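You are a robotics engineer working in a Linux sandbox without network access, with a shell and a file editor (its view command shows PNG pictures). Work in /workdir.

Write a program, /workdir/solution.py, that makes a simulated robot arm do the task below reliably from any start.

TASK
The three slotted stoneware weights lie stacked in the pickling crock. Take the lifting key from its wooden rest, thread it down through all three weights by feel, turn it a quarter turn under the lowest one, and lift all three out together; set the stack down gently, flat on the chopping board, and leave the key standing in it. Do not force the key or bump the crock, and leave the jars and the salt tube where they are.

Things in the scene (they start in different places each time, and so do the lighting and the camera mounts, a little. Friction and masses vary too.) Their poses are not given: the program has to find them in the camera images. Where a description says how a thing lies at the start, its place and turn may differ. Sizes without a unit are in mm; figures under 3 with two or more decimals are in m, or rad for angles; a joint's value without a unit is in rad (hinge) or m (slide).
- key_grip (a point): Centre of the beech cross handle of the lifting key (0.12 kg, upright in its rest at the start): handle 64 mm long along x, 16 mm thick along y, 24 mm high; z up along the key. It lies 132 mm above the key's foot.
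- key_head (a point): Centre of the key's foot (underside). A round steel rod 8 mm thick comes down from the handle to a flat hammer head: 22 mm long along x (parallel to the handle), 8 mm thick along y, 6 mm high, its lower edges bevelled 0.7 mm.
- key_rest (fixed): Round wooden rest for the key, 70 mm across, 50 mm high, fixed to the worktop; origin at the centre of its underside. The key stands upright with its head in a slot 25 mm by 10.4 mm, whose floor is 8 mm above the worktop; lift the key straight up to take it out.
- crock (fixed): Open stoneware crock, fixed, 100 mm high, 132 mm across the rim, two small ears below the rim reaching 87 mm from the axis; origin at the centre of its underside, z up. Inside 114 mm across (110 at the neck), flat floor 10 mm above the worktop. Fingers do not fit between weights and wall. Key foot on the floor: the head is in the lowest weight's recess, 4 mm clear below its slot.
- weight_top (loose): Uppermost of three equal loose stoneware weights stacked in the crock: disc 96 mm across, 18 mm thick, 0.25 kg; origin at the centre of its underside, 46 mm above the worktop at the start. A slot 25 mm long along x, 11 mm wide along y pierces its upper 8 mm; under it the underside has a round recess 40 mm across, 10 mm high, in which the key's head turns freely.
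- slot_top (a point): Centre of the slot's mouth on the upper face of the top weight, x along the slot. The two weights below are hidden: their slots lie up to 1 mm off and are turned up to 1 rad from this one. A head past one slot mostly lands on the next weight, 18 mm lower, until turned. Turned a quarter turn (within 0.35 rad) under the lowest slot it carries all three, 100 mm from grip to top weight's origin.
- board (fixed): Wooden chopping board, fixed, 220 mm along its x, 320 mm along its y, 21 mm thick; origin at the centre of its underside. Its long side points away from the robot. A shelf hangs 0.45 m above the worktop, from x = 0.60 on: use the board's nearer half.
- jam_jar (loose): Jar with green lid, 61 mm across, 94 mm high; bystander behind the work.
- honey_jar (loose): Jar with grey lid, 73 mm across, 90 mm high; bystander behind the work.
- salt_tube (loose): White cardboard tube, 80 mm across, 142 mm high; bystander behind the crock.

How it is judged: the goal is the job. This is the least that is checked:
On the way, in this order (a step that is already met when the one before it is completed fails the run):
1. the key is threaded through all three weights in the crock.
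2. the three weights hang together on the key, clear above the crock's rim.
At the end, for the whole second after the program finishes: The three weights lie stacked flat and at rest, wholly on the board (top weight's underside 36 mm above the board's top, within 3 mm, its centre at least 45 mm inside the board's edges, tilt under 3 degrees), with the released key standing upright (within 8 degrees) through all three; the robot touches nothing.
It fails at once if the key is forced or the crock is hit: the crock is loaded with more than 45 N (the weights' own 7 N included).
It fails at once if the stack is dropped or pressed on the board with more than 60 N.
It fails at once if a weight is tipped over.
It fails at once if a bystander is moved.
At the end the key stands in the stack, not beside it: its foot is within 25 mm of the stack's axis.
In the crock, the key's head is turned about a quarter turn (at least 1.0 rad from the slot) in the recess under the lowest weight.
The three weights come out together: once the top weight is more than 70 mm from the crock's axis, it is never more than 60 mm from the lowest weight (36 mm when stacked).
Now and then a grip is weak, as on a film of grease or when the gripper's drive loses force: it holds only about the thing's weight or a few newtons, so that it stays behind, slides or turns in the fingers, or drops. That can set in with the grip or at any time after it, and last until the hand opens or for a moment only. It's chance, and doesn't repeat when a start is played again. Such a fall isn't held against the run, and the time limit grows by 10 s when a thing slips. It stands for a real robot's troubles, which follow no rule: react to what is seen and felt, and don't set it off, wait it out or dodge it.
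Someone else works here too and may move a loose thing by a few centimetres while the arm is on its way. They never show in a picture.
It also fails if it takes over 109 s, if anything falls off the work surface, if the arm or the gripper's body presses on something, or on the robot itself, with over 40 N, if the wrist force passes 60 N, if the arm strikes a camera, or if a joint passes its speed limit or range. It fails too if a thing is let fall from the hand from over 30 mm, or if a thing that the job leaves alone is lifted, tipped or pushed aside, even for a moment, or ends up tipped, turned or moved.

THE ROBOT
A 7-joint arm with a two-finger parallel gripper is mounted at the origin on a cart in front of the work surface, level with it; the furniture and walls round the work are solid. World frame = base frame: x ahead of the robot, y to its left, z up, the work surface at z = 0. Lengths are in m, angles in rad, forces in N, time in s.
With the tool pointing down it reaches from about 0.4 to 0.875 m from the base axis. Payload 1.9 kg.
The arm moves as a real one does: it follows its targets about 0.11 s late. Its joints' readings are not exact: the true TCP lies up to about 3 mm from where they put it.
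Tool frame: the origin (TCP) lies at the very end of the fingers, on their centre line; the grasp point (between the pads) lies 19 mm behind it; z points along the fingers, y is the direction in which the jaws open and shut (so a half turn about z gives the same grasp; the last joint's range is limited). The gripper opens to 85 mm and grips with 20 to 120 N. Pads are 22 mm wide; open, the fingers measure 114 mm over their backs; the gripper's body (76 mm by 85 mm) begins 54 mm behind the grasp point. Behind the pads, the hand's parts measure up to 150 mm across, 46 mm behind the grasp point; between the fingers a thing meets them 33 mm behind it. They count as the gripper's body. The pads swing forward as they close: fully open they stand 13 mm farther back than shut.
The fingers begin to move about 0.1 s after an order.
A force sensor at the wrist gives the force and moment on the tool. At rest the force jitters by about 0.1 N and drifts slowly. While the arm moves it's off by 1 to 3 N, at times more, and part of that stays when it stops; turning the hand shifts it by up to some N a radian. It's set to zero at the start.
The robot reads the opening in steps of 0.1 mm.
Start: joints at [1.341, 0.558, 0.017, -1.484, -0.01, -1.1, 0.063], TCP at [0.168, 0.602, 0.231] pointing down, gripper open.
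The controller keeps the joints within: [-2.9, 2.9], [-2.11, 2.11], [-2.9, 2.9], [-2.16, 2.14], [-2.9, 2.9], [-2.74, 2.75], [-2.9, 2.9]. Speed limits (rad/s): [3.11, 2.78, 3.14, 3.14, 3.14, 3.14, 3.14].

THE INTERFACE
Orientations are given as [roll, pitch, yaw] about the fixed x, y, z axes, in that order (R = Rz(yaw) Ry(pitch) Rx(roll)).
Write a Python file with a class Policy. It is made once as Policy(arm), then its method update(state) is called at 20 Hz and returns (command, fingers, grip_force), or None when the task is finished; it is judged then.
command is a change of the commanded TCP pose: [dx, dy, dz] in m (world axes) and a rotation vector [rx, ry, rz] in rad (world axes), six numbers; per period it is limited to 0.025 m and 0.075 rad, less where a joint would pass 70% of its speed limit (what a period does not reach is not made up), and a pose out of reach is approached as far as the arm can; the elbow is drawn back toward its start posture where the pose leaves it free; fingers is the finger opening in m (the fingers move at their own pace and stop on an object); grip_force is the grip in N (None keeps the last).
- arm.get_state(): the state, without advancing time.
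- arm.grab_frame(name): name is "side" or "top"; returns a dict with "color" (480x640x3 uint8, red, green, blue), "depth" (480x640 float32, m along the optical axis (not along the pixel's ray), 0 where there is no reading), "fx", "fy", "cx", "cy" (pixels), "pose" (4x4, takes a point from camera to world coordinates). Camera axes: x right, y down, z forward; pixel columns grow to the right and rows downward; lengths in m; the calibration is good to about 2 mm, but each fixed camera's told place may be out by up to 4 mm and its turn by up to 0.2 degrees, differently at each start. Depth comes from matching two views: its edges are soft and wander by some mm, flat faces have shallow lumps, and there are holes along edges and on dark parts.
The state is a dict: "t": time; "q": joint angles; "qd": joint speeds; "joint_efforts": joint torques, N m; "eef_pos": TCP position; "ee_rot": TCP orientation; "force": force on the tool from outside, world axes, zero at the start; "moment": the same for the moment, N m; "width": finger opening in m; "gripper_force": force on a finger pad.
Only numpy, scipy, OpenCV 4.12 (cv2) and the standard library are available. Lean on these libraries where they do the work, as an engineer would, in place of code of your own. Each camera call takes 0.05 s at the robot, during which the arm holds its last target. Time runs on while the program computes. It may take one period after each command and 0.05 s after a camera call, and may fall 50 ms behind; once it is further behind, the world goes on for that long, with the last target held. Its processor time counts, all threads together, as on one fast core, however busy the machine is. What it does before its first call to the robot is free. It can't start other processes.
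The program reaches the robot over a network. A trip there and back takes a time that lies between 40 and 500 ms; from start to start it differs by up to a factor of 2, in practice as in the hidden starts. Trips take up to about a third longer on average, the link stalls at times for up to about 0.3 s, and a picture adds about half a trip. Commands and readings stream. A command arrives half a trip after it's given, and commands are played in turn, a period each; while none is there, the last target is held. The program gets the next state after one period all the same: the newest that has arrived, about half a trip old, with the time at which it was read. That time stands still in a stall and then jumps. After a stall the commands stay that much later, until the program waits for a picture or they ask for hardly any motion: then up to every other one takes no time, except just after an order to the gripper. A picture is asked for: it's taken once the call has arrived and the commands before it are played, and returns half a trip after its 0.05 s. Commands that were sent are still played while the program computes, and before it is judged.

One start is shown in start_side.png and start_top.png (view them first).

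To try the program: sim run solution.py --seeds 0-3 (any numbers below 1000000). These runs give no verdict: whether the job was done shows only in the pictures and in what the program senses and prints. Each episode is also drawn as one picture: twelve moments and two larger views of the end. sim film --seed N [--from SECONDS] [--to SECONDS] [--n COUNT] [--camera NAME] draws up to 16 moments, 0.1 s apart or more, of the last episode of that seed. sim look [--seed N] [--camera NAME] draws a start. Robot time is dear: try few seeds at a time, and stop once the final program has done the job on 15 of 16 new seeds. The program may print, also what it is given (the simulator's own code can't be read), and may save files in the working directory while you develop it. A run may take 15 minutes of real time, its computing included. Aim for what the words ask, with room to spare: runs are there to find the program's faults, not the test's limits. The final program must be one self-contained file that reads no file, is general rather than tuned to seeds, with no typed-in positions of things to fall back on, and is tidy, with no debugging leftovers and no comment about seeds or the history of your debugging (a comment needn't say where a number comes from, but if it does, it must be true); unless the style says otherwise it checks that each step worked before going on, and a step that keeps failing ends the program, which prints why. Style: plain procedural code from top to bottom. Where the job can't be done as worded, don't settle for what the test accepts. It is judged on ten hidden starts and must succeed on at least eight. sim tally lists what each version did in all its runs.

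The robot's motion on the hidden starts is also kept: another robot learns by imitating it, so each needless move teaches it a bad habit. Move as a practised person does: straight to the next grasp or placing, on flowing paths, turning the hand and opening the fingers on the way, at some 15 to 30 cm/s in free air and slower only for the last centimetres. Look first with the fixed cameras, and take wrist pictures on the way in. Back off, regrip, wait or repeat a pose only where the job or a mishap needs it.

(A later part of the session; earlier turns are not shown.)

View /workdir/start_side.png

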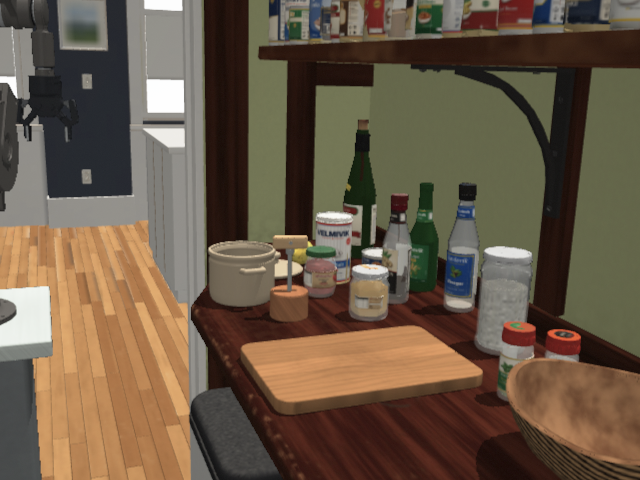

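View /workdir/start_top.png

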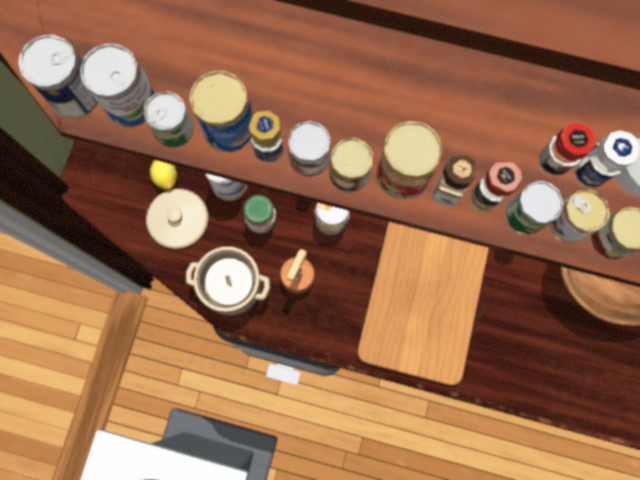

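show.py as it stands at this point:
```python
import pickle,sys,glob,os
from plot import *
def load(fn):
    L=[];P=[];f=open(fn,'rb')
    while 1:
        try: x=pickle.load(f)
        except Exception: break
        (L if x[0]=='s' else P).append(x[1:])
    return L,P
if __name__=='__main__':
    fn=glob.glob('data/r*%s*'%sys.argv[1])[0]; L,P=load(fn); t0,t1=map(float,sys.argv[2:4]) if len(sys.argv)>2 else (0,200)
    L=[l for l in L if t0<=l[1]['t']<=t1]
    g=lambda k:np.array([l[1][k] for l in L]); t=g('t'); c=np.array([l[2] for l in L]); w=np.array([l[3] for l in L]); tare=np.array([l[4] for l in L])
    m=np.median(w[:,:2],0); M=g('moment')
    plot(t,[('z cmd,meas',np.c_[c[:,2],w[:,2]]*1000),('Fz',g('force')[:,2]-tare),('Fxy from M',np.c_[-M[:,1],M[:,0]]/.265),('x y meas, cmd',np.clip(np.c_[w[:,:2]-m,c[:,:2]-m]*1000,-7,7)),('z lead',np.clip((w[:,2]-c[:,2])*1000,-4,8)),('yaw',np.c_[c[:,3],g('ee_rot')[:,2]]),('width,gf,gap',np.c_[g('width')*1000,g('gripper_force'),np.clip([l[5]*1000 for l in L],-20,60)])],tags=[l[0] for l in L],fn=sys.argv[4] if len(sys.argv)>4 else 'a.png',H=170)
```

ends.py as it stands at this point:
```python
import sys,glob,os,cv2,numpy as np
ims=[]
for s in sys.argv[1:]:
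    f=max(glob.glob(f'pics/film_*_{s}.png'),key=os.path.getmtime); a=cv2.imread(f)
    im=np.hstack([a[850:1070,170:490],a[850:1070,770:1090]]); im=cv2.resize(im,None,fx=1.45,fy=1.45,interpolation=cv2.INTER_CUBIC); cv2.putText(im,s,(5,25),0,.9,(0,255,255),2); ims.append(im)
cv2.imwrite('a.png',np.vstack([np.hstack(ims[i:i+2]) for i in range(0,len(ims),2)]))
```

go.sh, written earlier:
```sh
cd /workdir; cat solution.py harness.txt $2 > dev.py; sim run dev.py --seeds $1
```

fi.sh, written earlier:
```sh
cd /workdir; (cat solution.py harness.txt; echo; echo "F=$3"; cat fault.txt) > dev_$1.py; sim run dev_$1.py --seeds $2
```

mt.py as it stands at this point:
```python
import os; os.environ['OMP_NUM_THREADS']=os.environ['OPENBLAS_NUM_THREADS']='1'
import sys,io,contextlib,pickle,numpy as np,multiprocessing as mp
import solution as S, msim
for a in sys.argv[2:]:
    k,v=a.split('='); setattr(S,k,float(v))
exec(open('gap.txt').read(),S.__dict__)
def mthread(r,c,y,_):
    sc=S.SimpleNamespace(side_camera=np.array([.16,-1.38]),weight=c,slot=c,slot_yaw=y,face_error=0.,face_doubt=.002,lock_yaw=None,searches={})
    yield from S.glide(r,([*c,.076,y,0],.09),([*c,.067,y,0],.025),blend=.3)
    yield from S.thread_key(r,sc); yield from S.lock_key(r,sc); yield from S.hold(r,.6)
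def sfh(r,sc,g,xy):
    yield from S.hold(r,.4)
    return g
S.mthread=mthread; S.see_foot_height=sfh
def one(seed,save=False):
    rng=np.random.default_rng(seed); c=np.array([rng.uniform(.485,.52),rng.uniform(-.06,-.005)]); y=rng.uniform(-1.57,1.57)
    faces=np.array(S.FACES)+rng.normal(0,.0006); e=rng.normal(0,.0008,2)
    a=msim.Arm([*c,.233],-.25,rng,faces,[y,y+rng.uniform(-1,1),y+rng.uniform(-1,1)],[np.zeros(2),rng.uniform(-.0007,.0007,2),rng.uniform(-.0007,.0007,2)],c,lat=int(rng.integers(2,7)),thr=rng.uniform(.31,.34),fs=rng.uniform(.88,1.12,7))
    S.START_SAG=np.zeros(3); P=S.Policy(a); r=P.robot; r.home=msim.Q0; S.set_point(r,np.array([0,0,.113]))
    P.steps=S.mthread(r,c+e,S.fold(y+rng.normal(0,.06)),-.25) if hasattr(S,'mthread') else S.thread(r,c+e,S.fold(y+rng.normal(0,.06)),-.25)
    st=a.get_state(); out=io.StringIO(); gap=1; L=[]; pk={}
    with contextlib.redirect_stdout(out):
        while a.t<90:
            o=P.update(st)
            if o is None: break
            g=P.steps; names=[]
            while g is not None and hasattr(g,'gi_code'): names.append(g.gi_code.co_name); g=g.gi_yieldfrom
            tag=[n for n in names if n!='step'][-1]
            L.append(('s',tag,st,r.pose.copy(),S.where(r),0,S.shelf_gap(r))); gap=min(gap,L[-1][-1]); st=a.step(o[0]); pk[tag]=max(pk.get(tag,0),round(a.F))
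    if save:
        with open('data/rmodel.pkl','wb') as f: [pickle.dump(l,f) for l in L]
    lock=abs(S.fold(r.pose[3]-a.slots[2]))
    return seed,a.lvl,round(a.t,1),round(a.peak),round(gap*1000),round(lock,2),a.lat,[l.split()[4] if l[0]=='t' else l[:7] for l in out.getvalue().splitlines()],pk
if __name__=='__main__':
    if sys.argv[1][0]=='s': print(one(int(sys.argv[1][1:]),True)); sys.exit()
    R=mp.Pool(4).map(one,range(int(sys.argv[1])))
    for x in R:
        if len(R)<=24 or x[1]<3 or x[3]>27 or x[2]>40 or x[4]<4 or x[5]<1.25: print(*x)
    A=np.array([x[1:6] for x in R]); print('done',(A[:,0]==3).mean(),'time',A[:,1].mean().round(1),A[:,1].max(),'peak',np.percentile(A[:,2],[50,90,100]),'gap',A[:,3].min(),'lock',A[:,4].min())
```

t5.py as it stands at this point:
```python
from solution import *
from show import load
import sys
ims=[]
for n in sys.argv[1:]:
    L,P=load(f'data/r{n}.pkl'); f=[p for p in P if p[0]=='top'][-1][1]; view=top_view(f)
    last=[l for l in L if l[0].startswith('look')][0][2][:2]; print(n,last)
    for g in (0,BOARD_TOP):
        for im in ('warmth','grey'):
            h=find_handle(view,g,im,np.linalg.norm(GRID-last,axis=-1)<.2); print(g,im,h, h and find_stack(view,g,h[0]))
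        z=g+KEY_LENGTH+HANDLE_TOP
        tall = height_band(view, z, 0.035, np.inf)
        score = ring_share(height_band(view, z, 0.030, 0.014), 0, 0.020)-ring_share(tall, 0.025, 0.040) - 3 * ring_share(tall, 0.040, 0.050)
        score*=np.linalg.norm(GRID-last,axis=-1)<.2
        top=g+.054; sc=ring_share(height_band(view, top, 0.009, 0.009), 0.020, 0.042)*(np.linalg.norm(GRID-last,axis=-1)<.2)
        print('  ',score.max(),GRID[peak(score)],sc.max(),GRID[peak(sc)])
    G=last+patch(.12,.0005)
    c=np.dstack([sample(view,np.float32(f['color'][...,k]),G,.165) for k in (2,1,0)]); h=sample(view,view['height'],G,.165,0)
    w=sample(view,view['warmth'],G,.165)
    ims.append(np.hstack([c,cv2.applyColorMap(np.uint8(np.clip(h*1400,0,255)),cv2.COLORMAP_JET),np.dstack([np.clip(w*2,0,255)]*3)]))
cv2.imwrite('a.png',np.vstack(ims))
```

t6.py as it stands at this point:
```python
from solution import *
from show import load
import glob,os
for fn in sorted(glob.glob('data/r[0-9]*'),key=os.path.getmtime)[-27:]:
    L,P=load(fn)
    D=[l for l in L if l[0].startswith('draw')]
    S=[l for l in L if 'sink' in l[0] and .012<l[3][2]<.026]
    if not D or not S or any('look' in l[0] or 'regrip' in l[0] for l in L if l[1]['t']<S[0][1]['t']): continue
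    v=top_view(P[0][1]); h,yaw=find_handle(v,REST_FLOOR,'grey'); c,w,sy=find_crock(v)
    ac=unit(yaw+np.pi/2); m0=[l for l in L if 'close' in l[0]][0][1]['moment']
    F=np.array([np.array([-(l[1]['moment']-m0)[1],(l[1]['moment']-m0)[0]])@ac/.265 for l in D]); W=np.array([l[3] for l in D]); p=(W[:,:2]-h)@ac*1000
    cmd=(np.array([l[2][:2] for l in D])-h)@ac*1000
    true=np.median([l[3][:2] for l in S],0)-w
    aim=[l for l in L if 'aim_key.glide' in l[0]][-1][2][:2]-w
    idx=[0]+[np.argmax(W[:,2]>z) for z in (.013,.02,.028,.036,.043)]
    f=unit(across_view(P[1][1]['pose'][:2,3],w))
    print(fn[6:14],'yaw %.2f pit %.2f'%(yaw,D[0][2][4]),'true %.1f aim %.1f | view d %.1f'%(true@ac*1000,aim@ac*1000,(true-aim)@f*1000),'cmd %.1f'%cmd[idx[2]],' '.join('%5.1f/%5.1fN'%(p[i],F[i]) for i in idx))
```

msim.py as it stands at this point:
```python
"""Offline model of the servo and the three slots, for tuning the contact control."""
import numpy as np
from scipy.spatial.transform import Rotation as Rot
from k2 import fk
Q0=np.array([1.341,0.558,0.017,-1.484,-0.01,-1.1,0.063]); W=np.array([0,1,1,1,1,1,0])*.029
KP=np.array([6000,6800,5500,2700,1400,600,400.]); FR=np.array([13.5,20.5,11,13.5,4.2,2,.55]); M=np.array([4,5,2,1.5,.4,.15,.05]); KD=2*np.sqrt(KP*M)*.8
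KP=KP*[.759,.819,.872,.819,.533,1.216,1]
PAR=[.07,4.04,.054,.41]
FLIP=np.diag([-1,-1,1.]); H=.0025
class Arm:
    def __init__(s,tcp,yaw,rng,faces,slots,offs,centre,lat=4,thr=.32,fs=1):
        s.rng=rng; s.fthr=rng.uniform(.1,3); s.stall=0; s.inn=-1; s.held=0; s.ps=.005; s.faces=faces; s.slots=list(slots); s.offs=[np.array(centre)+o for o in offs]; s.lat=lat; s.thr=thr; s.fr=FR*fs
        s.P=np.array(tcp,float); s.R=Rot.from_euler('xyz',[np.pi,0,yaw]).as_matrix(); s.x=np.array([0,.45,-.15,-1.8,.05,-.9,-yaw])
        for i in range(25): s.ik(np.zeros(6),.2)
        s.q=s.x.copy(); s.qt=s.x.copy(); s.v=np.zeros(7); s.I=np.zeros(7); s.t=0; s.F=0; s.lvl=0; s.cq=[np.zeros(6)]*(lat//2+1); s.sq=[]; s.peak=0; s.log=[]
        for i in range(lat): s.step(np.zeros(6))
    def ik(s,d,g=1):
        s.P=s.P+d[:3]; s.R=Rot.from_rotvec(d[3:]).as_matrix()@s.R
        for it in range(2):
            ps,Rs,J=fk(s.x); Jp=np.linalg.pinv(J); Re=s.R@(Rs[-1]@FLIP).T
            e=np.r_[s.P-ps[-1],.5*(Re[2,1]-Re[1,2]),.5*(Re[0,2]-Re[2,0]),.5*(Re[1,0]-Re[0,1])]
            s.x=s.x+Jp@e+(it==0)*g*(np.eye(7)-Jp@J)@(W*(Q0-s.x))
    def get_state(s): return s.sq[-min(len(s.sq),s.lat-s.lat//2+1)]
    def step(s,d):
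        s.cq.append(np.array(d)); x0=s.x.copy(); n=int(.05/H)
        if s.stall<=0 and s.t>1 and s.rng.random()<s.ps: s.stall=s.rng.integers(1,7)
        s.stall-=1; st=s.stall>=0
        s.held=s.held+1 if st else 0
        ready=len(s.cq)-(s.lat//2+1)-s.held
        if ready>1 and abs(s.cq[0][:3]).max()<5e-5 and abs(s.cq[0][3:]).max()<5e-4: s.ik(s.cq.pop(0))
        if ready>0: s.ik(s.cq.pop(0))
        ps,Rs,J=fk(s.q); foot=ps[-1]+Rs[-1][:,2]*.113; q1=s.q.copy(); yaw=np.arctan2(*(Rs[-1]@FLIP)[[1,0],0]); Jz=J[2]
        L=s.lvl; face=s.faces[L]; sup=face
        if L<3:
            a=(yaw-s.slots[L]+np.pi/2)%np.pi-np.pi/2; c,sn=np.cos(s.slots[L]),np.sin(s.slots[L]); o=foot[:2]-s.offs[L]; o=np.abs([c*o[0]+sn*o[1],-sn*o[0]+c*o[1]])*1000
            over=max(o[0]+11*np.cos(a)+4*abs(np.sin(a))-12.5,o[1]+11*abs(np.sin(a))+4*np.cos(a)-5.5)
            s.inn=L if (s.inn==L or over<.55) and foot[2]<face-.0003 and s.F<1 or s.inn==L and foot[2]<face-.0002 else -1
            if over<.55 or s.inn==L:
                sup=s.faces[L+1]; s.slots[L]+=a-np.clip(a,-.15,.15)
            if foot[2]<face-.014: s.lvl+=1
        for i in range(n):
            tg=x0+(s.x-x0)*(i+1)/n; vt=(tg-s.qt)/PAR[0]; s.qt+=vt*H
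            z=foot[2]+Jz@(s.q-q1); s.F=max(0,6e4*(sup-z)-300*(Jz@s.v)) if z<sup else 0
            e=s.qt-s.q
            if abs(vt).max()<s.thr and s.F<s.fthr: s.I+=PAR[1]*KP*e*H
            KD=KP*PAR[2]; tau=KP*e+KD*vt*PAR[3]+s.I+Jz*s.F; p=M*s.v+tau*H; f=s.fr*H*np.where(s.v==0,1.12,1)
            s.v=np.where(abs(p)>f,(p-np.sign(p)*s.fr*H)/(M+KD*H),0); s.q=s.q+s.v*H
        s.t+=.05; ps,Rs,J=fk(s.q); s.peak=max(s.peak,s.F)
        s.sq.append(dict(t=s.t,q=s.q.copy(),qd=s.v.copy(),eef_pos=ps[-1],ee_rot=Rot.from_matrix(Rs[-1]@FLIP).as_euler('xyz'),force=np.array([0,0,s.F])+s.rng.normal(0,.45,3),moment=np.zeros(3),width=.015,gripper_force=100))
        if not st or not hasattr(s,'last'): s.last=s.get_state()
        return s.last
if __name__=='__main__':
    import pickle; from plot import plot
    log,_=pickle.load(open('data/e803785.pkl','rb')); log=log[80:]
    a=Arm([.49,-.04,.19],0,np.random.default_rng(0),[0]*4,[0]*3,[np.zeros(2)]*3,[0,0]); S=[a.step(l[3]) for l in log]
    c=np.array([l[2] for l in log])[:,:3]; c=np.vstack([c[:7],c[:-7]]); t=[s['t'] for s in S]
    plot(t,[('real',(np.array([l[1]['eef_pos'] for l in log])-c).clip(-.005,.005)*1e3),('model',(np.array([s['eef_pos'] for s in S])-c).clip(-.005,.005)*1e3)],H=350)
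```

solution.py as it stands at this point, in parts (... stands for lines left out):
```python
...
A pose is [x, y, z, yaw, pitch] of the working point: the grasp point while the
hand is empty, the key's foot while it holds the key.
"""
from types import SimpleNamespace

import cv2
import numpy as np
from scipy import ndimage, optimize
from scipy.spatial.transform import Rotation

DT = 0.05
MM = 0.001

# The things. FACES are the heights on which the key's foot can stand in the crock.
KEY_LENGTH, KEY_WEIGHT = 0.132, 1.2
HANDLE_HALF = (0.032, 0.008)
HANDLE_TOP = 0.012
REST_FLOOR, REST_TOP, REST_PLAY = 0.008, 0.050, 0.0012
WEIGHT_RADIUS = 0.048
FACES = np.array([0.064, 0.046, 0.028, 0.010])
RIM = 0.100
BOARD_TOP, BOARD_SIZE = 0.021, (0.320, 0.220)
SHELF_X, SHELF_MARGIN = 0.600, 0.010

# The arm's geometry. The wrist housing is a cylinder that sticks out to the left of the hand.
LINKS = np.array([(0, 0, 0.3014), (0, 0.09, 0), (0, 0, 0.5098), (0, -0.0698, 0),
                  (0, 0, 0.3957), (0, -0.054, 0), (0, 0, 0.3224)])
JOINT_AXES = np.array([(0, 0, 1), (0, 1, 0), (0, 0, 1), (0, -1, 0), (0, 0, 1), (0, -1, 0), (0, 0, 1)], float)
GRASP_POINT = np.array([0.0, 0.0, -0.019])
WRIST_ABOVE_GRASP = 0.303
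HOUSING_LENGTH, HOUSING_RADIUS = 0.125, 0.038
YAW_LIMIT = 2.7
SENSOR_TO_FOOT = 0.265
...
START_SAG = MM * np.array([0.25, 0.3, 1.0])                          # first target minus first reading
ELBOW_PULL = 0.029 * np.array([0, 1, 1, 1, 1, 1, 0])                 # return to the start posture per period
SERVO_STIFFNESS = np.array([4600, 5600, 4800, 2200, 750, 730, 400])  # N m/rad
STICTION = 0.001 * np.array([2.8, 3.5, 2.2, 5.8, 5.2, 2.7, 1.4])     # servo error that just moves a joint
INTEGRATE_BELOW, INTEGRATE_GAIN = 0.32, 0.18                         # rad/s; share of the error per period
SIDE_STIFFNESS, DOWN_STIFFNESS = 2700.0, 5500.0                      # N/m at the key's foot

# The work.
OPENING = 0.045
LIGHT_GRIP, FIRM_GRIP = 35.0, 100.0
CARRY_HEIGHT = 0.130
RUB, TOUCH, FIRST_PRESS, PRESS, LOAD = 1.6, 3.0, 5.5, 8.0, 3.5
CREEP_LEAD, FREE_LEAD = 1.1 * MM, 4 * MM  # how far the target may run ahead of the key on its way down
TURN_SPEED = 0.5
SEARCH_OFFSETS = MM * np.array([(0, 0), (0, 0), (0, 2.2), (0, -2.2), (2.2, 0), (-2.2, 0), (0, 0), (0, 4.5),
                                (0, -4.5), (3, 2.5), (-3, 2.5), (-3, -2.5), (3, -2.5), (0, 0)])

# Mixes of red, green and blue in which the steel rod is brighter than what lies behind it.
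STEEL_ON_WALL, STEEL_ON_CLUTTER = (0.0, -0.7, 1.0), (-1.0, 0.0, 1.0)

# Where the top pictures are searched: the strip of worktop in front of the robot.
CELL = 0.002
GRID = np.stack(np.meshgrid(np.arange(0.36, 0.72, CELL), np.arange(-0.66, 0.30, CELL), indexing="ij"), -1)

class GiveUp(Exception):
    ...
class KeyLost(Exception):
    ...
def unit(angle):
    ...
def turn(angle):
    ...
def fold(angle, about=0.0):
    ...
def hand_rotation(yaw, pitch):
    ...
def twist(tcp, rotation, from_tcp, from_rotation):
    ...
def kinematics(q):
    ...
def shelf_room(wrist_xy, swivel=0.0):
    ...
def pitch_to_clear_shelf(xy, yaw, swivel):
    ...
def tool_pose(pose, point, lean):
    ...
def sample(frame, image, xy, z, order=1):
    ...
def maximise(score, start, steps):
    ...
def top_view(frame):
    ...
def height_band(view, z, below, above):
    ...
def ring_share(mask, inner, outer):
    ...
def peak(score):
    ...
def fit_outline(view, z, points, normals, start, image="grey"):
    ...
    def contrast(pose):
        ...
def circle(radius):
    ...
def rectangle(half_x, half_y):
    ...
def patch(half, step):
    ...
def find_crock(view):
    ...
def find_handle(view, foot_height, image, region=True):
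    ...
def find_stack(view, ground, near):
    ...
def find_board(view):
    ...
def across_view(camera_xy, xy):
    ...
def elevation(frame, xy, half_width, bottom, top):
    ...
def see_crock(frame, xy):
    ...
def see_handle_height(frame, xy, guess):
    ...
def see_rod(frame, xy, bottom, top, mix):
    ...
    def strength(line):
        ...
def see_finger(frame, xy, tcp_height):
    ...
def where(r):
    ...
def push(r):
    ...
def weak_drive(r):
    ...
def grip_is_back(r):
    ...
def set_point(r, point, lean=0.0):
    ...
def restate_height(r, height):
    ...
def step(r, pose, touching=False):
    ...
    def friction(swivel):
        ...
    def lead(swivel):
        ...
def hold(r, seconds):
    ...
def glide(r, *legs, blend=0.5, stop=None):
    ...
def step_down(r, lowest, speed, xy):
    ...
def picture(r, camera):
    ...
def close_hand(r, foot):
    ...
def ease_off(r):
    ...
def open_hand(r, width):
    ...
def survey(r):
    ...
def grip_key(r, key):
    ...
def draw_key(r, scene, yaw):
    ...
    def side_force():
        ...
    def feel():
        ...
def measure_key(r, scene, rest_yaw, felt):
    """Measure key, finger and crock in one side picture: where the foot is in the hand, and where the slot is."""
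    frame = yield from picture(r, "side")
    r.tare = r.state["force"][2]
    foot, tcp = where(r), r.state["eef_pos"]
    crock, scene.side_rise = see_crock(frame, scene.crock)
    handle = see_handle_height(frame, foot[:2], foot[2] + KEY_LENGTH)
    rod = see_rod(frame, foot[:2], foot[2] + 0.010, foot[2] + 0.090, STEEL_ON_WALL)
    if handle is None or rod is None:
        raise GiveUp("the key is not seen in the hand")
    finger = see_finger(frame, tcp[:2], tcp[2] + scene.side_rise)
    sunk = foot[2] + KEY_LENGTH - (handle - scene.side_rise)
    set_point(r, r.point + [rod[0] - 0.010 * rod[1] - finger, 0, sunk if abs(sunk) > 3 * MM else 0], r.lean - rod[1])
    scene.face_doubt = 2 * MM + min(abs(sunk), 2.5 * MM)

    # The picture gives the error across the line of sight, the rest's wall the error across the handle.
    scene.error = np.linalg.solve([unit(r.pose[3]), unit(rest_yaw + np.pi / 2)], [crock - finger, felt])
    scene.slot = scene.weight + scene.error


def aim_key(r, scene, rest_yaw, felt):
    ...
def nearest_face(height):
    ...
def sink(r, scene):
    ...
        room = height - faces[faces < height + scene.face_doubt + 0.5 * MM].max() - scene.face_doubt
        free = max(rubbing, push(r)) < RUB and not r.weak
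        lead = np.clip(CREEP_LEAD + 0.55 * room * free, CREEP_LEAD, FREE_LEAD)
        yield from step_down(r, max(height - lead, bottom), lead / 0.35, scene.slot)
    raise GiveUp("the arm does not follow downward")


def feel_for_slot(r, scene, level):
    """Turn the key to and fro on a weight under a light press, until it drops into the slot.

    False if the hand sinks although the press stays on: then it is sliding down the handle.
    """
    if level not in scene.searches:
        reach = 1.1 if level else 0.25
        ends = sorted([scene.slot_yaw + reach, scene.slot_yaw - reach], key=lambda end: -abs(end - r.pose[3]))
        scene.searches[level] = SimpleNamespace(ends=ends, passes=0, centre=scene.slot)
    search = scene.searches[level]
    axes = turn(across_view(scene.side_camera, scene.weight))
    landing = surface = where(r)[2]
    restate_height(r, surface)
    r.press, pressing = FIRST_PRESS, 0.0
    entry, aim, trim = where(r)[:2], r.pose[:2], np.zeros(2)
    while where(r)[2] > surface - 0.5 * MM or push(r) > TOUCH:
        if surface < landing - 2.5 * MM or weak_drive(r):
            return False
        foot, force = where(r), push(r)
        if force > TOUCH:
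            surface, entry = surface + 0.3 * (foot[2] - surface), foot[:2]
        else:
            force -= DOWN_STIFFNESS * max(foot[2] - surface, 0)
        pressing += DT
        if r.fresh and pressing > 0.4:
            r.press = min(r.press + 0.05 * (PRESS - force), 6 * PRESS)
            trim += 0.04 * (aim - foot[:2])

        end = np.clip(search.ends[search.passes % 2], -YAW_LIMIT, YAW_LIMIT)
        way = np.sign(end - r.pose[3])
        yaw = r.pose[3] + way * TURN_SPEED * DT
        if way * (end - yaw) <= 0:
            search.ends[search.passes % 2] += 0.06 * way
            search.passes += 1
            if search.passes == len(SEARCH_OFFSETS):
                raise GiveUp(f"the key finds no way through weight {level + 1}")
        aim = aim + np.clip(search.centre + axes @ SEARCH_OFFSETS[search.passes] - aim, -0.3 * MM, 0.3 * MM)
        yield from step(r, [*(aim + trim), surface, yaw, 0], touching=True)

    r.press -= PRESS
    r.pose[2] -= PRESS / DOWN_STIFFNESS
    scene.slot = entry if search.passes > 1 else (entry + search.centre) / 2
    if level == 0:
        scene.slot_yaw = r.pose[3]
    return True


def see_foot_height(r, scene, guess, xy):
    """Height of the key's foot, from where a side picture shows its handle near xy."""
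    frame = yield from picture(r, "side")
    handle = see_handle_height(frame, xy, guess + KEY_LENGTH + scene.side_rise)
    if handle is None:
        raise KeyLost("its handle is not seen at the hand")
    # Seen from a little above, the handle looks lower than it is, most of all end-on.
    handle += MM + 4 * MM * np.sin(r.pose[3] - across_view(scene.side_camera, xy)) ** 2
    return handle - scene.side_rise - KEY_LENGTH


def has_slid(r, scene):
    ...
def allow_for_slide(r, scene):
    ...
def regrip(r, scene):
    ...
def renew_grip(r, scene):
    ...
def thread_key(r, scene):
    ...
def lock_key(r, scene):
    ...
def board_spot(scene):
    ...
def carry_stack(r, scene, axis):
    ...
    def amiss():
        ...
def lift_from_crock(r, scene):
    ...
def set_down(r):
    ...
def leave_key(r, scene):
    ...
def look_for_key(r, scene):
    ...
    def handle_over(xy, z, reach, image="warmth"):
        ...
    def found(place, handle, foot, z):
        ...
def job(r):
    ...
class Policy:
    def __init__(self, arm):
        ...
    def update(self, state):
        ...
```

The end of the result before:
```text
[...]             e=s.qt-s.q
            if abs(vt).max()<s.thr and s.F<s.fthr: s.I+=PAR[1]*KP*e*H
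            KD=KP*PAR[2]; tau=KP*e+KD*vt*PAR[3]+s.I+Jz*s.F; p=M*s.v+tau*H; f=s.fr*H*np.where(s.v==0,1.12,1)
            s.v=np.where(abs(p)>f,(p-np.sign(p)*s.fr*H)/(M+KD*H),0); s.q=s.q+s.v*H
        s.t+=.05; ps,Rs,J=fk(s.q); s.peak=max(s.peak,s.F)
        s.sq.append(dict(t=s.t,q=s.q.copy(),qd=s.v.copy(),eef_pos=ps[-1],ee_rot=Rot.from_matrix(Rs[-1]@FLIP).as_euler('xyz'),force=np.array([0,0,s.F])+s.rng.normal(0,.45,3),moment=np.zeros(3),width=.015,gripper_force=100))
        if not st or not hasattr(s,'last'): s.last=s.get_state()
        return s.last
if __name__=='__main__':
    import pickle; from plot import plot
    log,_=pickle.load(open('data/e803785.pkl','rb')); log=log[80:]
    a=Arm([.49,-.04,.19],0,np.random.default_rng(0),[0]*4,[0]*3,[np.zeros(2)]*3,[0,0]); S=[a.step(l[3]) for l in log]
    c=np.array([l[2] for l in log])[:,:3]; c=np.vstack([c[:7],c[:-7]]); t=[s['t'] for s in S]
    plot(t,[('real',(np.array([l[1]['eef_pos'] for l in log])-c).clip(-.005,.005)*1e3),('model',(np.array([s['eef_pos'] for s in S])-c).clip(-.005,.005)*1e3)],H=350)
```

```bash
cd /workdir && cp solution.py sol_v7.py && python3 - <<'E'
s=open('solution.py').read()
def rep(a,b):
    global s
    assert s.count(a)==1,(a,s.count(a))
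    s=s.replace(a,b)
rep("from scipy import ndimage, optimize","from scipy import ndimage, optimize, special")
rep("WEIGHT_RADIUS = 0.048\n","WEIGHT_RADIUS = 0.048\nHEAD_HALF, SLOT_PLAY = (0.011, 0.004), 0.002\n")
a=s.index("TURN_SPEED = 0.5"); b=s.index("# Mixes of red")
s=s[:a]+'''TURN_SPEED, SEARCH_TIME = 0.5, 50.0
SLOT_TURNS = np.linspace(-1.1, 1.1, 45)   # how far a slot may be turned from the one seen on top
SPOT_STEP = 0.5 * MM                      # spacing of the spots where a slot's centre may lie

'''+s[b:]
rep('''    scene.error = np.linalg.solve([unit(r.pose[3]), unit(rest_yaw + np.pi / 2)], [crock - finger, felt])
    scene.slot = scene.weight + scene.error
''','''    measured = np.array([unit(r.pose[3]), unit(rest_yaw + np.pi / 2)])
    scene.error = np.linalg.solve(measured, [crock - finger, felt])
    scene.slot = scene.weight + scene.error
    around = patch(0.009, SPOT_STEP)
    scene.spots = scene.slot + around
    scene.spot_odds = (1 + ((around @ measured.T / (2.5 * MM)) ** 2).sum(-1)) ** -3
''')
a=s.index("def feel_for_slot"); b=s.index("def see_foot_height")
s=s[:a]+'''def head_fits(scene, xy, yaw):
    """For every spot and turn that a slot may have: how surely a head at xy and yaw drops into it."""
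    off = abs((scene.spots - xy) @ turn(yaw))
    askew = abs(yaw - scene.slot_yaw - SLOT_TURNS)
    overlap = np.maximum(off[..., :1] + HEAD_HALF[1] * askew, off[..., 1:] + HEAD_HALF[0] * askew)
    return special.expit((SLOT_PLAY - overlap) / (0.3 * MM))


def new_search(scene, level, yaw):
    """The two ends of the turning, the farther one first, and the odds of each spot and turn of the slot."""
    reach = SLOT_TURNS[-1] if level else 0.25
    ends = sorted([scene.slot_yaw + reach, scene.slot_yaw - reach], key=lambda end: -abs(end - yaw))
    turn_odds = np.ones(len(SLOT_TURNS)) if level else (1 + (SLOT_TURNS / 0.15) ** 2) ** -2
    odds = ndimage.gaussian_filter(scene.spot_odds, 0.7 * MM / SPOT_STEP)[..., None] * turn_odds
    return SimpleNamespace(ends=ends, odds=odds, spot=scene.slot, seconds=0.0)


def feel_for_slot(r, scene, level):
    """Turn the key to and fro on a weight under a light press, until it drops into the slot.

    Wherever the head is held up, the slot is unlikely to be; each pass goes to the likeliest spot left.
    False if the hand sinks although the press stays on: then it is sliding down the handle.
    """
    search = scene.searches.setdefault(level, new_search(scene, level, r.pose[3]))
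    landing = surface = where(r)[2]
    restate_height(r, surface)
    r.press, pressing = FIRST_PRESS, 0.0
    aim, trim = r.pose[:2], np.zeros(2)
    fits = head_fits(scene, where(r)[:2], r.state["ee_rot"][2])
    while where(r)[2] > surface - 0.5 * MM or push(r) > TOUCH:
        if surface < landing - 2.5 * MM or weak_drive(r):
            return False
        if search.seconds > SEARCH_TIME:
            raise GiveUp(f"the key finds no way through weight {level + 1}")
        foot, force = where(r), push(r)
        if force > TOUCH:
            surface += 0.3 * (foot[2] - surface)
            fits = head_fits(scene, foot[:2], r.state["ee_rot"][2])
            search.odds *= 1 - 0.25 * r.fresh * fits
        else:
            force -= DOWN_STIFFNESS * max(foot[2] - surface, 0)
        pressing, search.seconds = pressing + DT, search.seconds + DT
        if r.fresh and pressing > 0.4:
            r.press = min(r.press + 0.05 * (PRESS - force), 6 * PRESS)
            trim += 0.04 * (aim - foot[:2])

        end = np.clip(search.ends[0], -YAW_LIMIT, YAW_LIMIT)
        way = np.sign(end - r.pose[3])
        yaw = r.pose[3] + way * TURN_SPEED * DT
        if way * (end - yaw) <= 0:
            search.ends = [search.ends[1], end + 0.04 * way]
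            search.spot = scene.spots[peak(ndimage.gaussian_filter(search.odds.sum(2), 0.8 * MM / SPOT_STEP))]
        aim = aim + np.clip(search.spot - aim, -0.3 * MM, 0.3 * MM)
        yield from step(r, [*(aim + trim), surface, yaw, 0], touching=True)

    r.press -= PRESS
    r.pose[2] -= PRESS / DOWN_STIFFNESS
    odds = search.odds * fits
    scene.spot_odds = odds.sum(2) / odds.sum()
    scene.slot = np.tensordot(scene.spot_odds, scene.spots, 2)
    if level == 0:
        scene.slot_yaw += np.average(SLOT_TURNS, weights=odds.sum((0, 1)))
    return True


'''+s[b:]
open('solution.py','w').write(s)

m=open('mt.py').read()
m=m.replace("import solution as S, msim","import importlib,msim; S=importlib.import_module(os.environ.get('MOD','solution')); ERR=float(os.environ.get('ERR',.0008))")
m=m.replace("e=rng.normal(0,.0008,2)","e=rng.normal(0,ERR,2)").replace("a.t<90","a.t<85")
m=m.replace("    yield from S.glide(r,([*c,.076","    ar=S.patch(.009,.0005); sc.spots=c+ar; sc.spot_odds=(1+((ar/.0025)**2).sum(-1))**-3\n    yield from S.glide(r,([*c,.076")
m=m.replace("if len(R)<=24 or x[1]<3 or x[3]>27 or x[2]>40 or x[4]<4 or x[5]<1.25","if x[1]<3 or x[3]>38").replace("A[:,1].mean().round(1),A[:,1].max()","np.percentile(A[:,1],[50,75,90,100])")
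open('mt.py','w').write(m)
E
for e in .0008 .002; do for m in sol_v7 solution; do echo == $m $e; MOD=$m ERR=$e python3 mt.py 64; done; done
```

```text
== sol_v7 .0008
10 3 28.5 40 10 1.42 5 [] {'glide': 0, 'step_down': 22, 'feel_for_slot': 40, 'hold': 0}
21 3 44.9 39 24 1.43 4 [] {'glide': 0, 'step_down': 13, 'feel_for_slot': 39, 'hold': 0}
22 2 85.0 22 34 1.05 3 [] {'glide': 0, 'step_down': 11, 'feel_for_slot': 22}
30 1 76.8 21 37 0.9 5 ['Stopped'] {'glide': 0, 'step_down': 10, 'feel_for_slot': 21}
53 3 16.2 55 65 1.43 2 [] {'glide': 0, 'step_down': 40, 'feel_for_slot': 55, 'hold': 0}
done 0.96875 time [22.6   28.425 43.47  85.   ] peak [20.5 29.7 55. ] gap 8.0 lock 0.9
== solution .0008
10 3 28.3 39 9 1.42 5 [] {'glide': 0, 'step_down': 22, 'feel_for_slot': 39, 'hold': 0}
done 1.0 time [22.6   27.225 34.12  44.   ] peak [21.  28.7 39. ] gap 8.0 lock 1.42
== sol_v7 .002
4 1 85.0 22 17 1.22 6 [] {'glide': 0, 'step_down': 22, 'feel_for_slot': 21}
13 2 85.0 21 17 1.02 6 [] {'glide': 0, 'step_down': 8, 'feel_for_slot': 21}
14 0 26.6 25 30 1.0 2 ['Stopped'] {'glide': 0, 'step_down': 5, 'feel_for_slot': 25}
15 3 25.0 46 35 1.43 2 [] {'glide': 0, 'step_down': 18, 'feel_for_slot': 46, 'hold': 0}
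18 0 26.1 20 44 0.64 5 ['Stopped'] {'glide': 0, 'step_down': 11, 'feel_for_slot': 20}
23 0 27.1 23 35 0.06 4 ['Stopped'] {'glide': 0, 'step_down': 7, 'feel_for_slot': 23}
30 0 27.0 27 51 0.19 5 ['Stopped'] {'glide': 0, 'step_down': 8, 'feel_for_slot': 27}
37 1 74.7 25 23 0.46 6 ['Stopped'] {'glide': 0, 'step_down': 24, 'feel_for_slot': 25}
42 2 85.0 28 18 0.62 5 [] {'glide': 0, 'step_down': 28, 'feel_for_slot': 20}
43 1 85.0 24 23 0.05 2 [] {'glide': 0, 'step_down': 6, 'feel_for_slot': 24}
47 0 26.6 27 39 1.25 6 ['Stopped'] {'glide': 0, 'step_down': 10, 'feel_for_slot': 27}
51 0 25.7 31 25 1.02 2 ['Stopped'] {'glide': 0, 'step_down': 14, 'feel_for_slot': 31}
54 0 26.9 25 51 0.1 6 ['Stopped'] {'glide': 0, 'step_down': 10, 'feel_for_slot': 25}
56 3 26.2 66 11 1.43 5 [] {'glide': 0, 'step_down': 8, 'feel_for_slot': 66, 'hold': 0}
59 0 27.4 27 44 1.56 6 ['Stopped'] {'glide': 0, 'step_down': 25, 'feel_for_slot': 27}
60 2 85.0 26 28 0.14 4 [] {'glide': 0, 'step_down': 11, 'feel_for_slot': 26}
done 0.78125 time [27.05  39.475 71.06  85.   ] peak [24.  30.7 66. ] gap 10.0 lock 0.05
== solution .002
33 3 23.2 39 30 1.47 2 [] {'glide': 0, 'step_down': 32, 'feel_for_slot': 39, 'hold': 0}
48 3 14.7 40 52 1.43 3 [] {'glide': 0, 'step_down': 40, 'feel_for_slot': 21, 'hold': 0}
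55 0 53.7 30 39 1.24 2 ['Stopped'] {'glide': 0, 'step_down': 26, 'feel_for_slot': 30}
done 0.984375 time [24.8   30.525 35.08  53.7  ] peak [23. 30. 40.] gap 8.0 lock 1.24
```

```bash
cd /workdir && awk 'length>120{print FILENAME": "FNR}' solution.py; bash go.sh 103; n=$(ls -t data | head -1 | tr -dc 0-9); python3 show.py $n 9 40; bash fi.sh b 20 "dict(phase='sink',when=lambda r:True,dur=60,width=.016,grease=True,out=1)"; python3 ends.py 103 20; cp a.png b.png; python3 show.py $n 9 40
```

View /workdir/a.png

View /workdir/b.png

```text
seed 103: ran (60.35 s, 0.12 s of it while the program computed)
  peaks (forces smoothed over 0.04 s; joint_speed as a share of its limit): {'wrist_N': 22.79, 'joint_speed': 0.36}
  printed:
    /workdir/data/r26613099.pkl
seed 103 drawn, picture: /workdir/pics/film_60_103.png
1 run
seed 20: ran (37.82 s, 0.25 s of it while the program computed)
  peaks (forces smoothed over 0.04 s; joint_speed as a share of its limit): {'wrist_N': 17.05, 'joint_speed': 0.37}
  printed:
    /workdir/data/r26722766.pkl
    FAULT on 10.4417
    The grip is not holding: renewing it.
    FAULT off 17.5583
seed 20 drawn, picture: /workdir/pics/film_61_20.png
1 run
```

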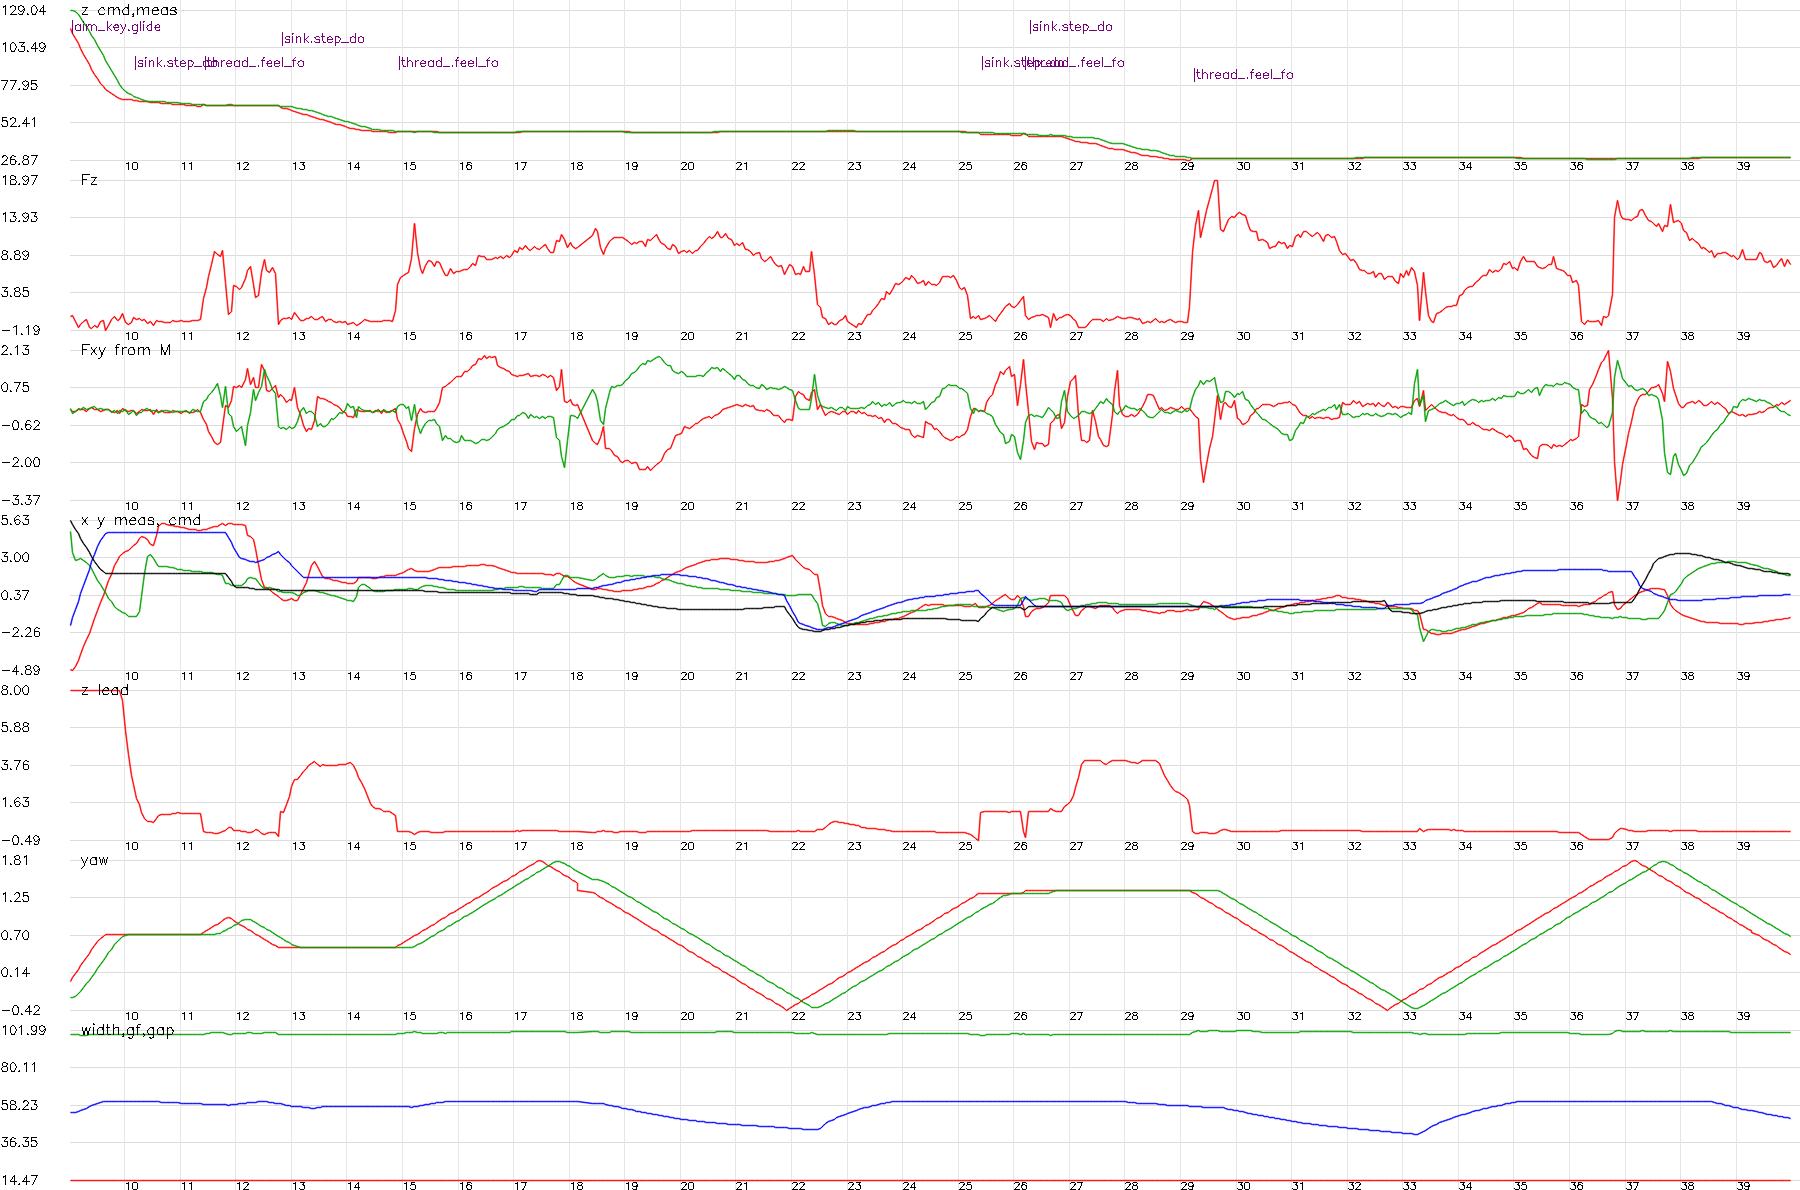

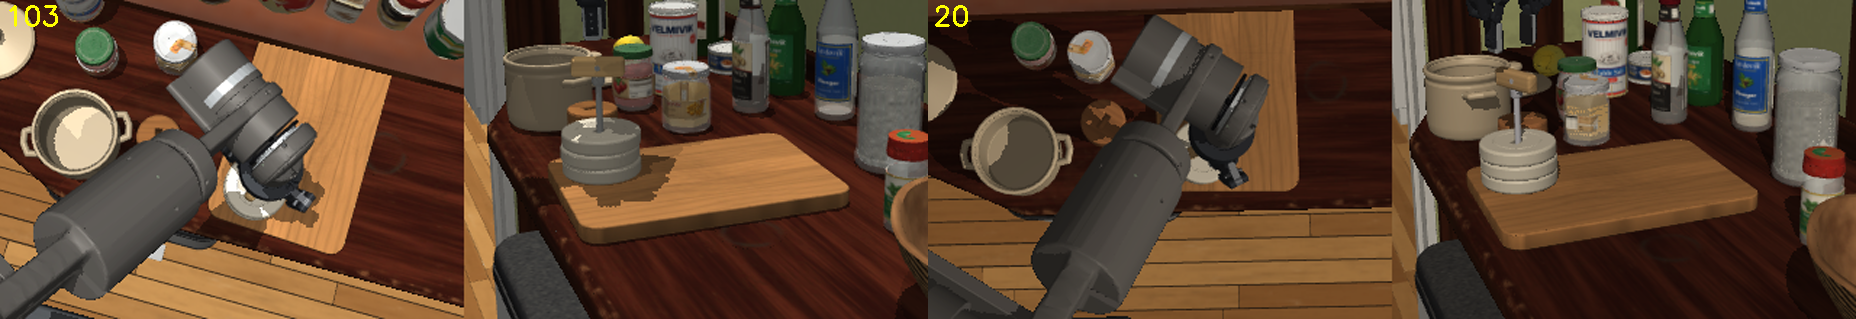

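```bash
cd /workdir && python3 - <<'E'
from solution import *
from show import load
for n in ('26613099','26248712'):
    L,P=load(f'data/r{n}.pkl'); aim=[l for l in L if 'aim_key.glide' in l[0]][-1][2][:2]
    for a,b in zip(L,L[1:]):
        if 'feel' in a[0] and 'sink' in b[0]: print(n,round(a[1]['t'],1),round(a[3][2]*1000),np.round((a[3][:2]-aim)*1000,1),round(a[1]['ee_rot'][2],2))
E
sed -i 's/foot=ps\[-1\]+Rs\[-1\]\[:,2\]\*.113;/foot=ps[-1]+Rs[-1][:,2]*.113+Rs[-1][:,1]*getattr(s,"ecc",0);/' msim.py
sed -i "s/^    S.START_SAG=np.zeros(3);/    a.ecc=np.random.default_rng(seed+999).normal(0,float(os.environ.get('ECC',0)))\n&/" mt.py
ECC=.002 ERR=.001 python3 mt.py 64
sed 's|    odds = ndimage.gaussian_filter(scene.spot_odds, 0.7 \* MM / SPOT_STEP)\[..., None\] \* turn_odds|    near, far = (ndimage.gaussian_filter(scene.spot_odds, blur / SPOT_STEP) for blur in (0.7 * MM, 2.5 * MM))\n    odds = (near + 0.5 * far)[..., None] * turn_odds|' solution.py > solw.py; MOD=solw ECC=.002 ERR=.001 python3 mt.py 64;  MOD=solw ERR=.0008 python3 mt.py 64
```

```text
26613099 12.8 64 [-4.5 -1.2] 0.68
26613099 25.4 45 [-5.2 -2.3] 1.05
26613099 26.2 44 [-5.9 -1.7] 1.31
26613099 45.0 27 [-3.9 -3.9] 0.92
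26248712 15.4 63 [-2.1 -2.6] 0.53
26248712 30.1 45 [-4.2 -3.8] 1.3
8 3 27.9 43 49 1.43 2 [] {'glide': 0, 'step_down': 23, 'feel_for_slot': 43, 'hold': 0}
11 1 61.3 23 48 1.33 4 ['Stopped'] {'glide': 0, 'step_down': 7, 'feel_for_slot': 23}
24 2 77.7 21 32 0.03 5 ['Stopped'] {'glide': 0, 'step_down': 9, 'feel_for_slot': 21}
31 1 64.0 16 16 0.33 2 ['Stopped'] {'glide': 0, 'step_down': 5, 'feel_for_slot': 16}
38 1 57.7 40 30 1.06 6 ['Stopped'] {'glide': 0, 'step_down': 27, 'feel_for_slot': 40}
48 3 14.8 50 50 1.42 3 [] {'glide': 0, 'step_down': 50, 'feel_for_slot': 23, 'hold': 0}
done 0.9375 time [27.5  34.95 53.59 77.7 ] peak [22. 30. 50.] gap 9.0 lock 0.03
20 2 67.4 24 33 0.49 5 ['Stopped'] {'glide': 0, 'step_down': 10, 'feel_for_slot': 24}
31 1 65.6 18 16 1.57 2 ['Stopped'] {'glide': 0, 'step_down': 5, 'feel_for_slot': 18}
35 0 53.4 19 39 0.94 4 ['Stopped'] {'glide': 0, 'step_down': 5, 'feel_for_slot': 19}
48 3 20.5 64 41 1.45 3 [] {'glide': 0, 'step_down': 64, 'feel_for_slot': 54, 'hold': 0}
done 0.953125 time [27.3   37.325 56.81  67.4  ] peak [21.5 28.  64. ] gap 9.0 lock 0.49
10 3 27.3 39 10 1.47 5 [] {'glide': 0, 'step_down': 22, 'feel_for_slot': 39, 'hold': 0}
done 1.0 time [22.8   27.325 34.36  64.5  ] peak [21.  29.7 39. ] gap 4.0 lock 1.42
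```

```bash
cd /workdir && python3 - <<'E'
s=open('solution.py').read()
def rep(a,b):
    global s
    assert s.count(a)==1,(a,s.count(a))
    s=s.replace(a,b)
a=s.index("SLOT_TURNS = "); b=s.index("# Mixes of red")
s=s[:a]+'''
# The search keeps odds on where a slot's centre lies, how far the foot of a key that is rolled in the fingers
# stands off the hand's axis, and how far the slot is turned from the one seen on top.
SPOT_STEP = 0.6 * MM
STANDOFFS = np.linspace(-4.5, 4.5, 7) * MM
SLOT_TURNS = np.linspace(-1.1, 1.1, 37)

'''+s[b:]
rep('''    scene.spot_odds = (1 + ((around @ measured.T / (2.5 * MM)) ** 2).sum(-1)) ** -3
''','''    misfit = around @ measured.T
    misfit = misfit[..., :1] ** 2 + (misfit[..., 1:] - STANDOFFS) ** 2 + STANDOFFS ** 2
    scene.spot_odds = (1 + misfit / (2.5 * MM) ** 2) ** -3
''')
rep('''    """For every spot and turn that a slot may have: how surely a head at xy and yaw drops into it."""
    off = abs((scene.spots - xy) @ turn(yaw))
''','''    """For every spot, standoff and turn of the slot: how surely the head drops in at xy and yaw."""
    off = (scene.spots - xy) @ turn(yaw)
    along, across = abs(off[..., :1, None]), abs(off[..., 1:] - STANDOFFS)[..., None]
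''')
rep("np.maximum(off[..., :1] + HEAD_HALF[1] * askew, off[..., 1:] + HEAD_HALF[0] * askew)","np.maximum(along + HEAD_HALF[1] * askew, across + HEAD_HALF[0] * askew)")
rep('''and the odds of each spot and turn of the slot."""''','''and the odds to start with."""''')
rep("scene.spot_odds, 0.7 * MM / SPOT_STEP)[..., None] * turn_odds\n    return SimpleNamespace(ends=ends, odds=odds, spot=scene.slot, seconds=0.0)",
 "scene.spot_odds, (1.2, 1.2, 0.4))[..., None] * turn_odds\n    standoff = np.average(STANDOFFS, weights=odds.sum((0, 1, 3)))\n    spot = scene.slot + standoff * unit(yaw + np.pi / 2)\n    return SimpleNamespace(ends=ends, odds=odds, spot=spot, standoff=standoff, seconds=0.0)")
rep('''            search.spot = scene.spots[peak(ndimage.gaussian_filter(search.odds.sum(2), 0.8 * MM / SPOT_STEP))]
        aim = aim + np.clip(search.spot - aim,''','''            i, j, k = peak(ndimage.gaussian_filter(search.odds.sum(3), (1.3, 1.3, 0.4)))
            search.spot, search.standoff = scene.spots[i, j], STANDOFFS[k]
        aim = aim + np.clip(search.spot - search.standoff * unit(yaw + np.pi / 2) - aim,''')
rep('''    scene.spot_odds = odds.sum(2) / odds.sum()
    scene.slot = np.tensordot(scene.spot_odds, scene.spots, 2)
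''','''    scene.spot_odds = odds.sum(3) / odds.sum()
    scene.slot = np.tensordot(scene.spot_odds.sum(2), scene.spots, 2)
    scene.slot -= scene.spot_odds.sum((0, 1)) @ STANDOFFS * unit(r.pose[3] + np.pi / 2)
''')
rep("odds.sum((0, 1)))\n    return True","odds.sum((0, 1, 2)))\n    return True")
open('sole.py','w').write(s)
m=open('mt.py').read()
m=m.replace("    yield from S.glide(r,([*c,.076","""    if hasattr(S,'STANDOFFS'):
        ar=S.patch(.009,S.SPOT_STEP); sc.spots=c+ar; sc.spot_odds=(1+(ar[...,:1]**2+(ar[...,1:]-S.STANDOFFS)**2+S.STANDOFFS**2)/.0025**2)**-3
    yield from S.glide(r,([*c,.076""")
m=m.replace("S.mthread(r,c+e,","S.mthread(r,c+e-np.array([0,-a.ecc]),")
open('mt.py','w').write(m)
E
for m in solution sole; do echo == $m; MOD=$m ECC=.0025 ERR=.0008 python3 mt.py 64;  done; MOD=sole ERR=.0008 python3 mt.py 64; MOD=sole ERR=.002 python3 mt.py 64
```

```text
== solution
11 0 52.8 26 48 0.26 4 ['Stopped'] {'glide': 0, 'step_down': 7, 'feel_for_slot': 26}
16 1 76.3 33 29 0.01 4 ['Stopped'] {'glide': 0, 'step_down': 8, 'feel_for_slot': 33}
21 0 52.6 23 30 0.38 4 ['Stopped'] {'glide': 0, 'step_down': 7, 'feel_for_slot': 23}
24 2 85.0 23 32 0.2 5 [] {'glide': 0, 'step_down': 8, 'feel_for_slot': 23}
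31 0 52.8 14 18 0.22 2 ['Stopped'] {'glide': 0, 'step_down': 5, 'feel_for_slot': 14}
35 0 53.4 18 42 0.94 4 ['Stopped'] {'glide': 0, 'step_down': 5, 'feel_for_slot': 18}
43 1 84.1 21 26 1.37 2 ['Stopped'] {'glide': 0, 'step_down': 6, 'feel_for_slot': 21}
48 3 14.7 42 51 1.43 3 [] {'glide': 0, 'step_down': 42, 'feel_for_slot': 21, 'hold': 0}
51 0 52.2 29 25 0.85 2 ['Stopped'] {'glide': 0, 'step_down': 5, 'feel_for_slot': 29}
56 0 53.7 26 25 0.1 5 ['Stopped'] {'glide': 0, 'step_down': 13, 'feel_for_slot': 26}
done 0.859375 time [32.   52.3  65.85 85.  ] peak [23.  29.7 42. ] gap 8.0 lock 0.01
== sole
11 0 52.8 22 48 0.26 4 ['Stopped'] {'glide': 0, 'step_down': 7, 'feel_for_slot': 22}
18 0 52.8 18 43 0.52 5 ['Stopped'] {'glide': 0, 'step_down': 12, 'feel_for_slot': 18}
21 0 52.6 24 31 0.38 4 ['Stopped'] {'glide': 0, 'step_down': 7, 'feel_for_slot': 24}
24 2 85.0 25 36 1.17 5 [] {'glide': 0, 'step_down': 9, 'feel_for_slot': 25}
31 0 52.8 14 16 0.22 2 ['Stopped'] {'glide': 0, 'step_down': 5, 'feel_for_slot': 14}
34 0 52.4 33 61 0.36 3 ['Stopped'] {'glide': 0, 'step_down': 27, 'feel_for_slot': 33}
35 0 53.4 20 42 0.94 4 ['Stopped'] {'glide': 0, 'step_down': 5, 'feel_for_slot': 20}
43 1 85.0 19 26 0.72 2 [] {'glide': 0, 'step_down': 8, 'feel_for_slot': 19}
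46 0 52.4 29 20 1.04 4 ['Stopped'] {'glide': 0, 'step_down': 7, 'feel_for_slot': 29}
47 3 40.0 42 24 1.42 6 [] {'glide': 0, 'step_down': 11, 'feel_for_slot': 42, 'hold': 0}
48 3 21.5 42 32 1.43 3 [] {'glide': 0, 'step_down': 38, 'feel_for_slot': 42, 'hold': 0}
51 0 52.2 30 24 0.85 2 ['Stopped'] {'glide': 0, 'step_down': 5, 'feel_for_slot': 30}
62 0 53.0 22 41 1.09 3 ['Stopped'] {'glide': 0, 'step_down': 7, 'feel_for_slot': 22}
done 0.828125 time [36.1  52.65 61.78 85.  ] peak [22. 29. 42.] gap 8.0 lock 0.22
4 1 57.8 23 20 1.57 6 ['Stopped'] {'glide': 0, 'step_down': 10, 'feel_for_slot': 23}
10 3 27.4 39 10 1.47 5 [] {'glide': 0, 'step_down': 22, 'feel_for_slot': 39, 'hold': 0}
21 3 35.1 39 25 1.43 4 [] {'glide': 0, 'step_down': 13, 'feel_for_slot': 39, 'hold': 0}
done 0.984375 time [23.1  27.5  34.26 57.8 ] peak [20. 26. 39.] gap 10.0 lock 1.42
33 3 36.9 41 29 1.43 2 [] {'glide': 0, 'step_down': 34, 'feel_for_slot': 41, 'hold': 0}
done 1.0 time [24.15  31.875 42.52  71.4  ] peak [23. 30. 41.] gap 10.0 lock 1.42
```

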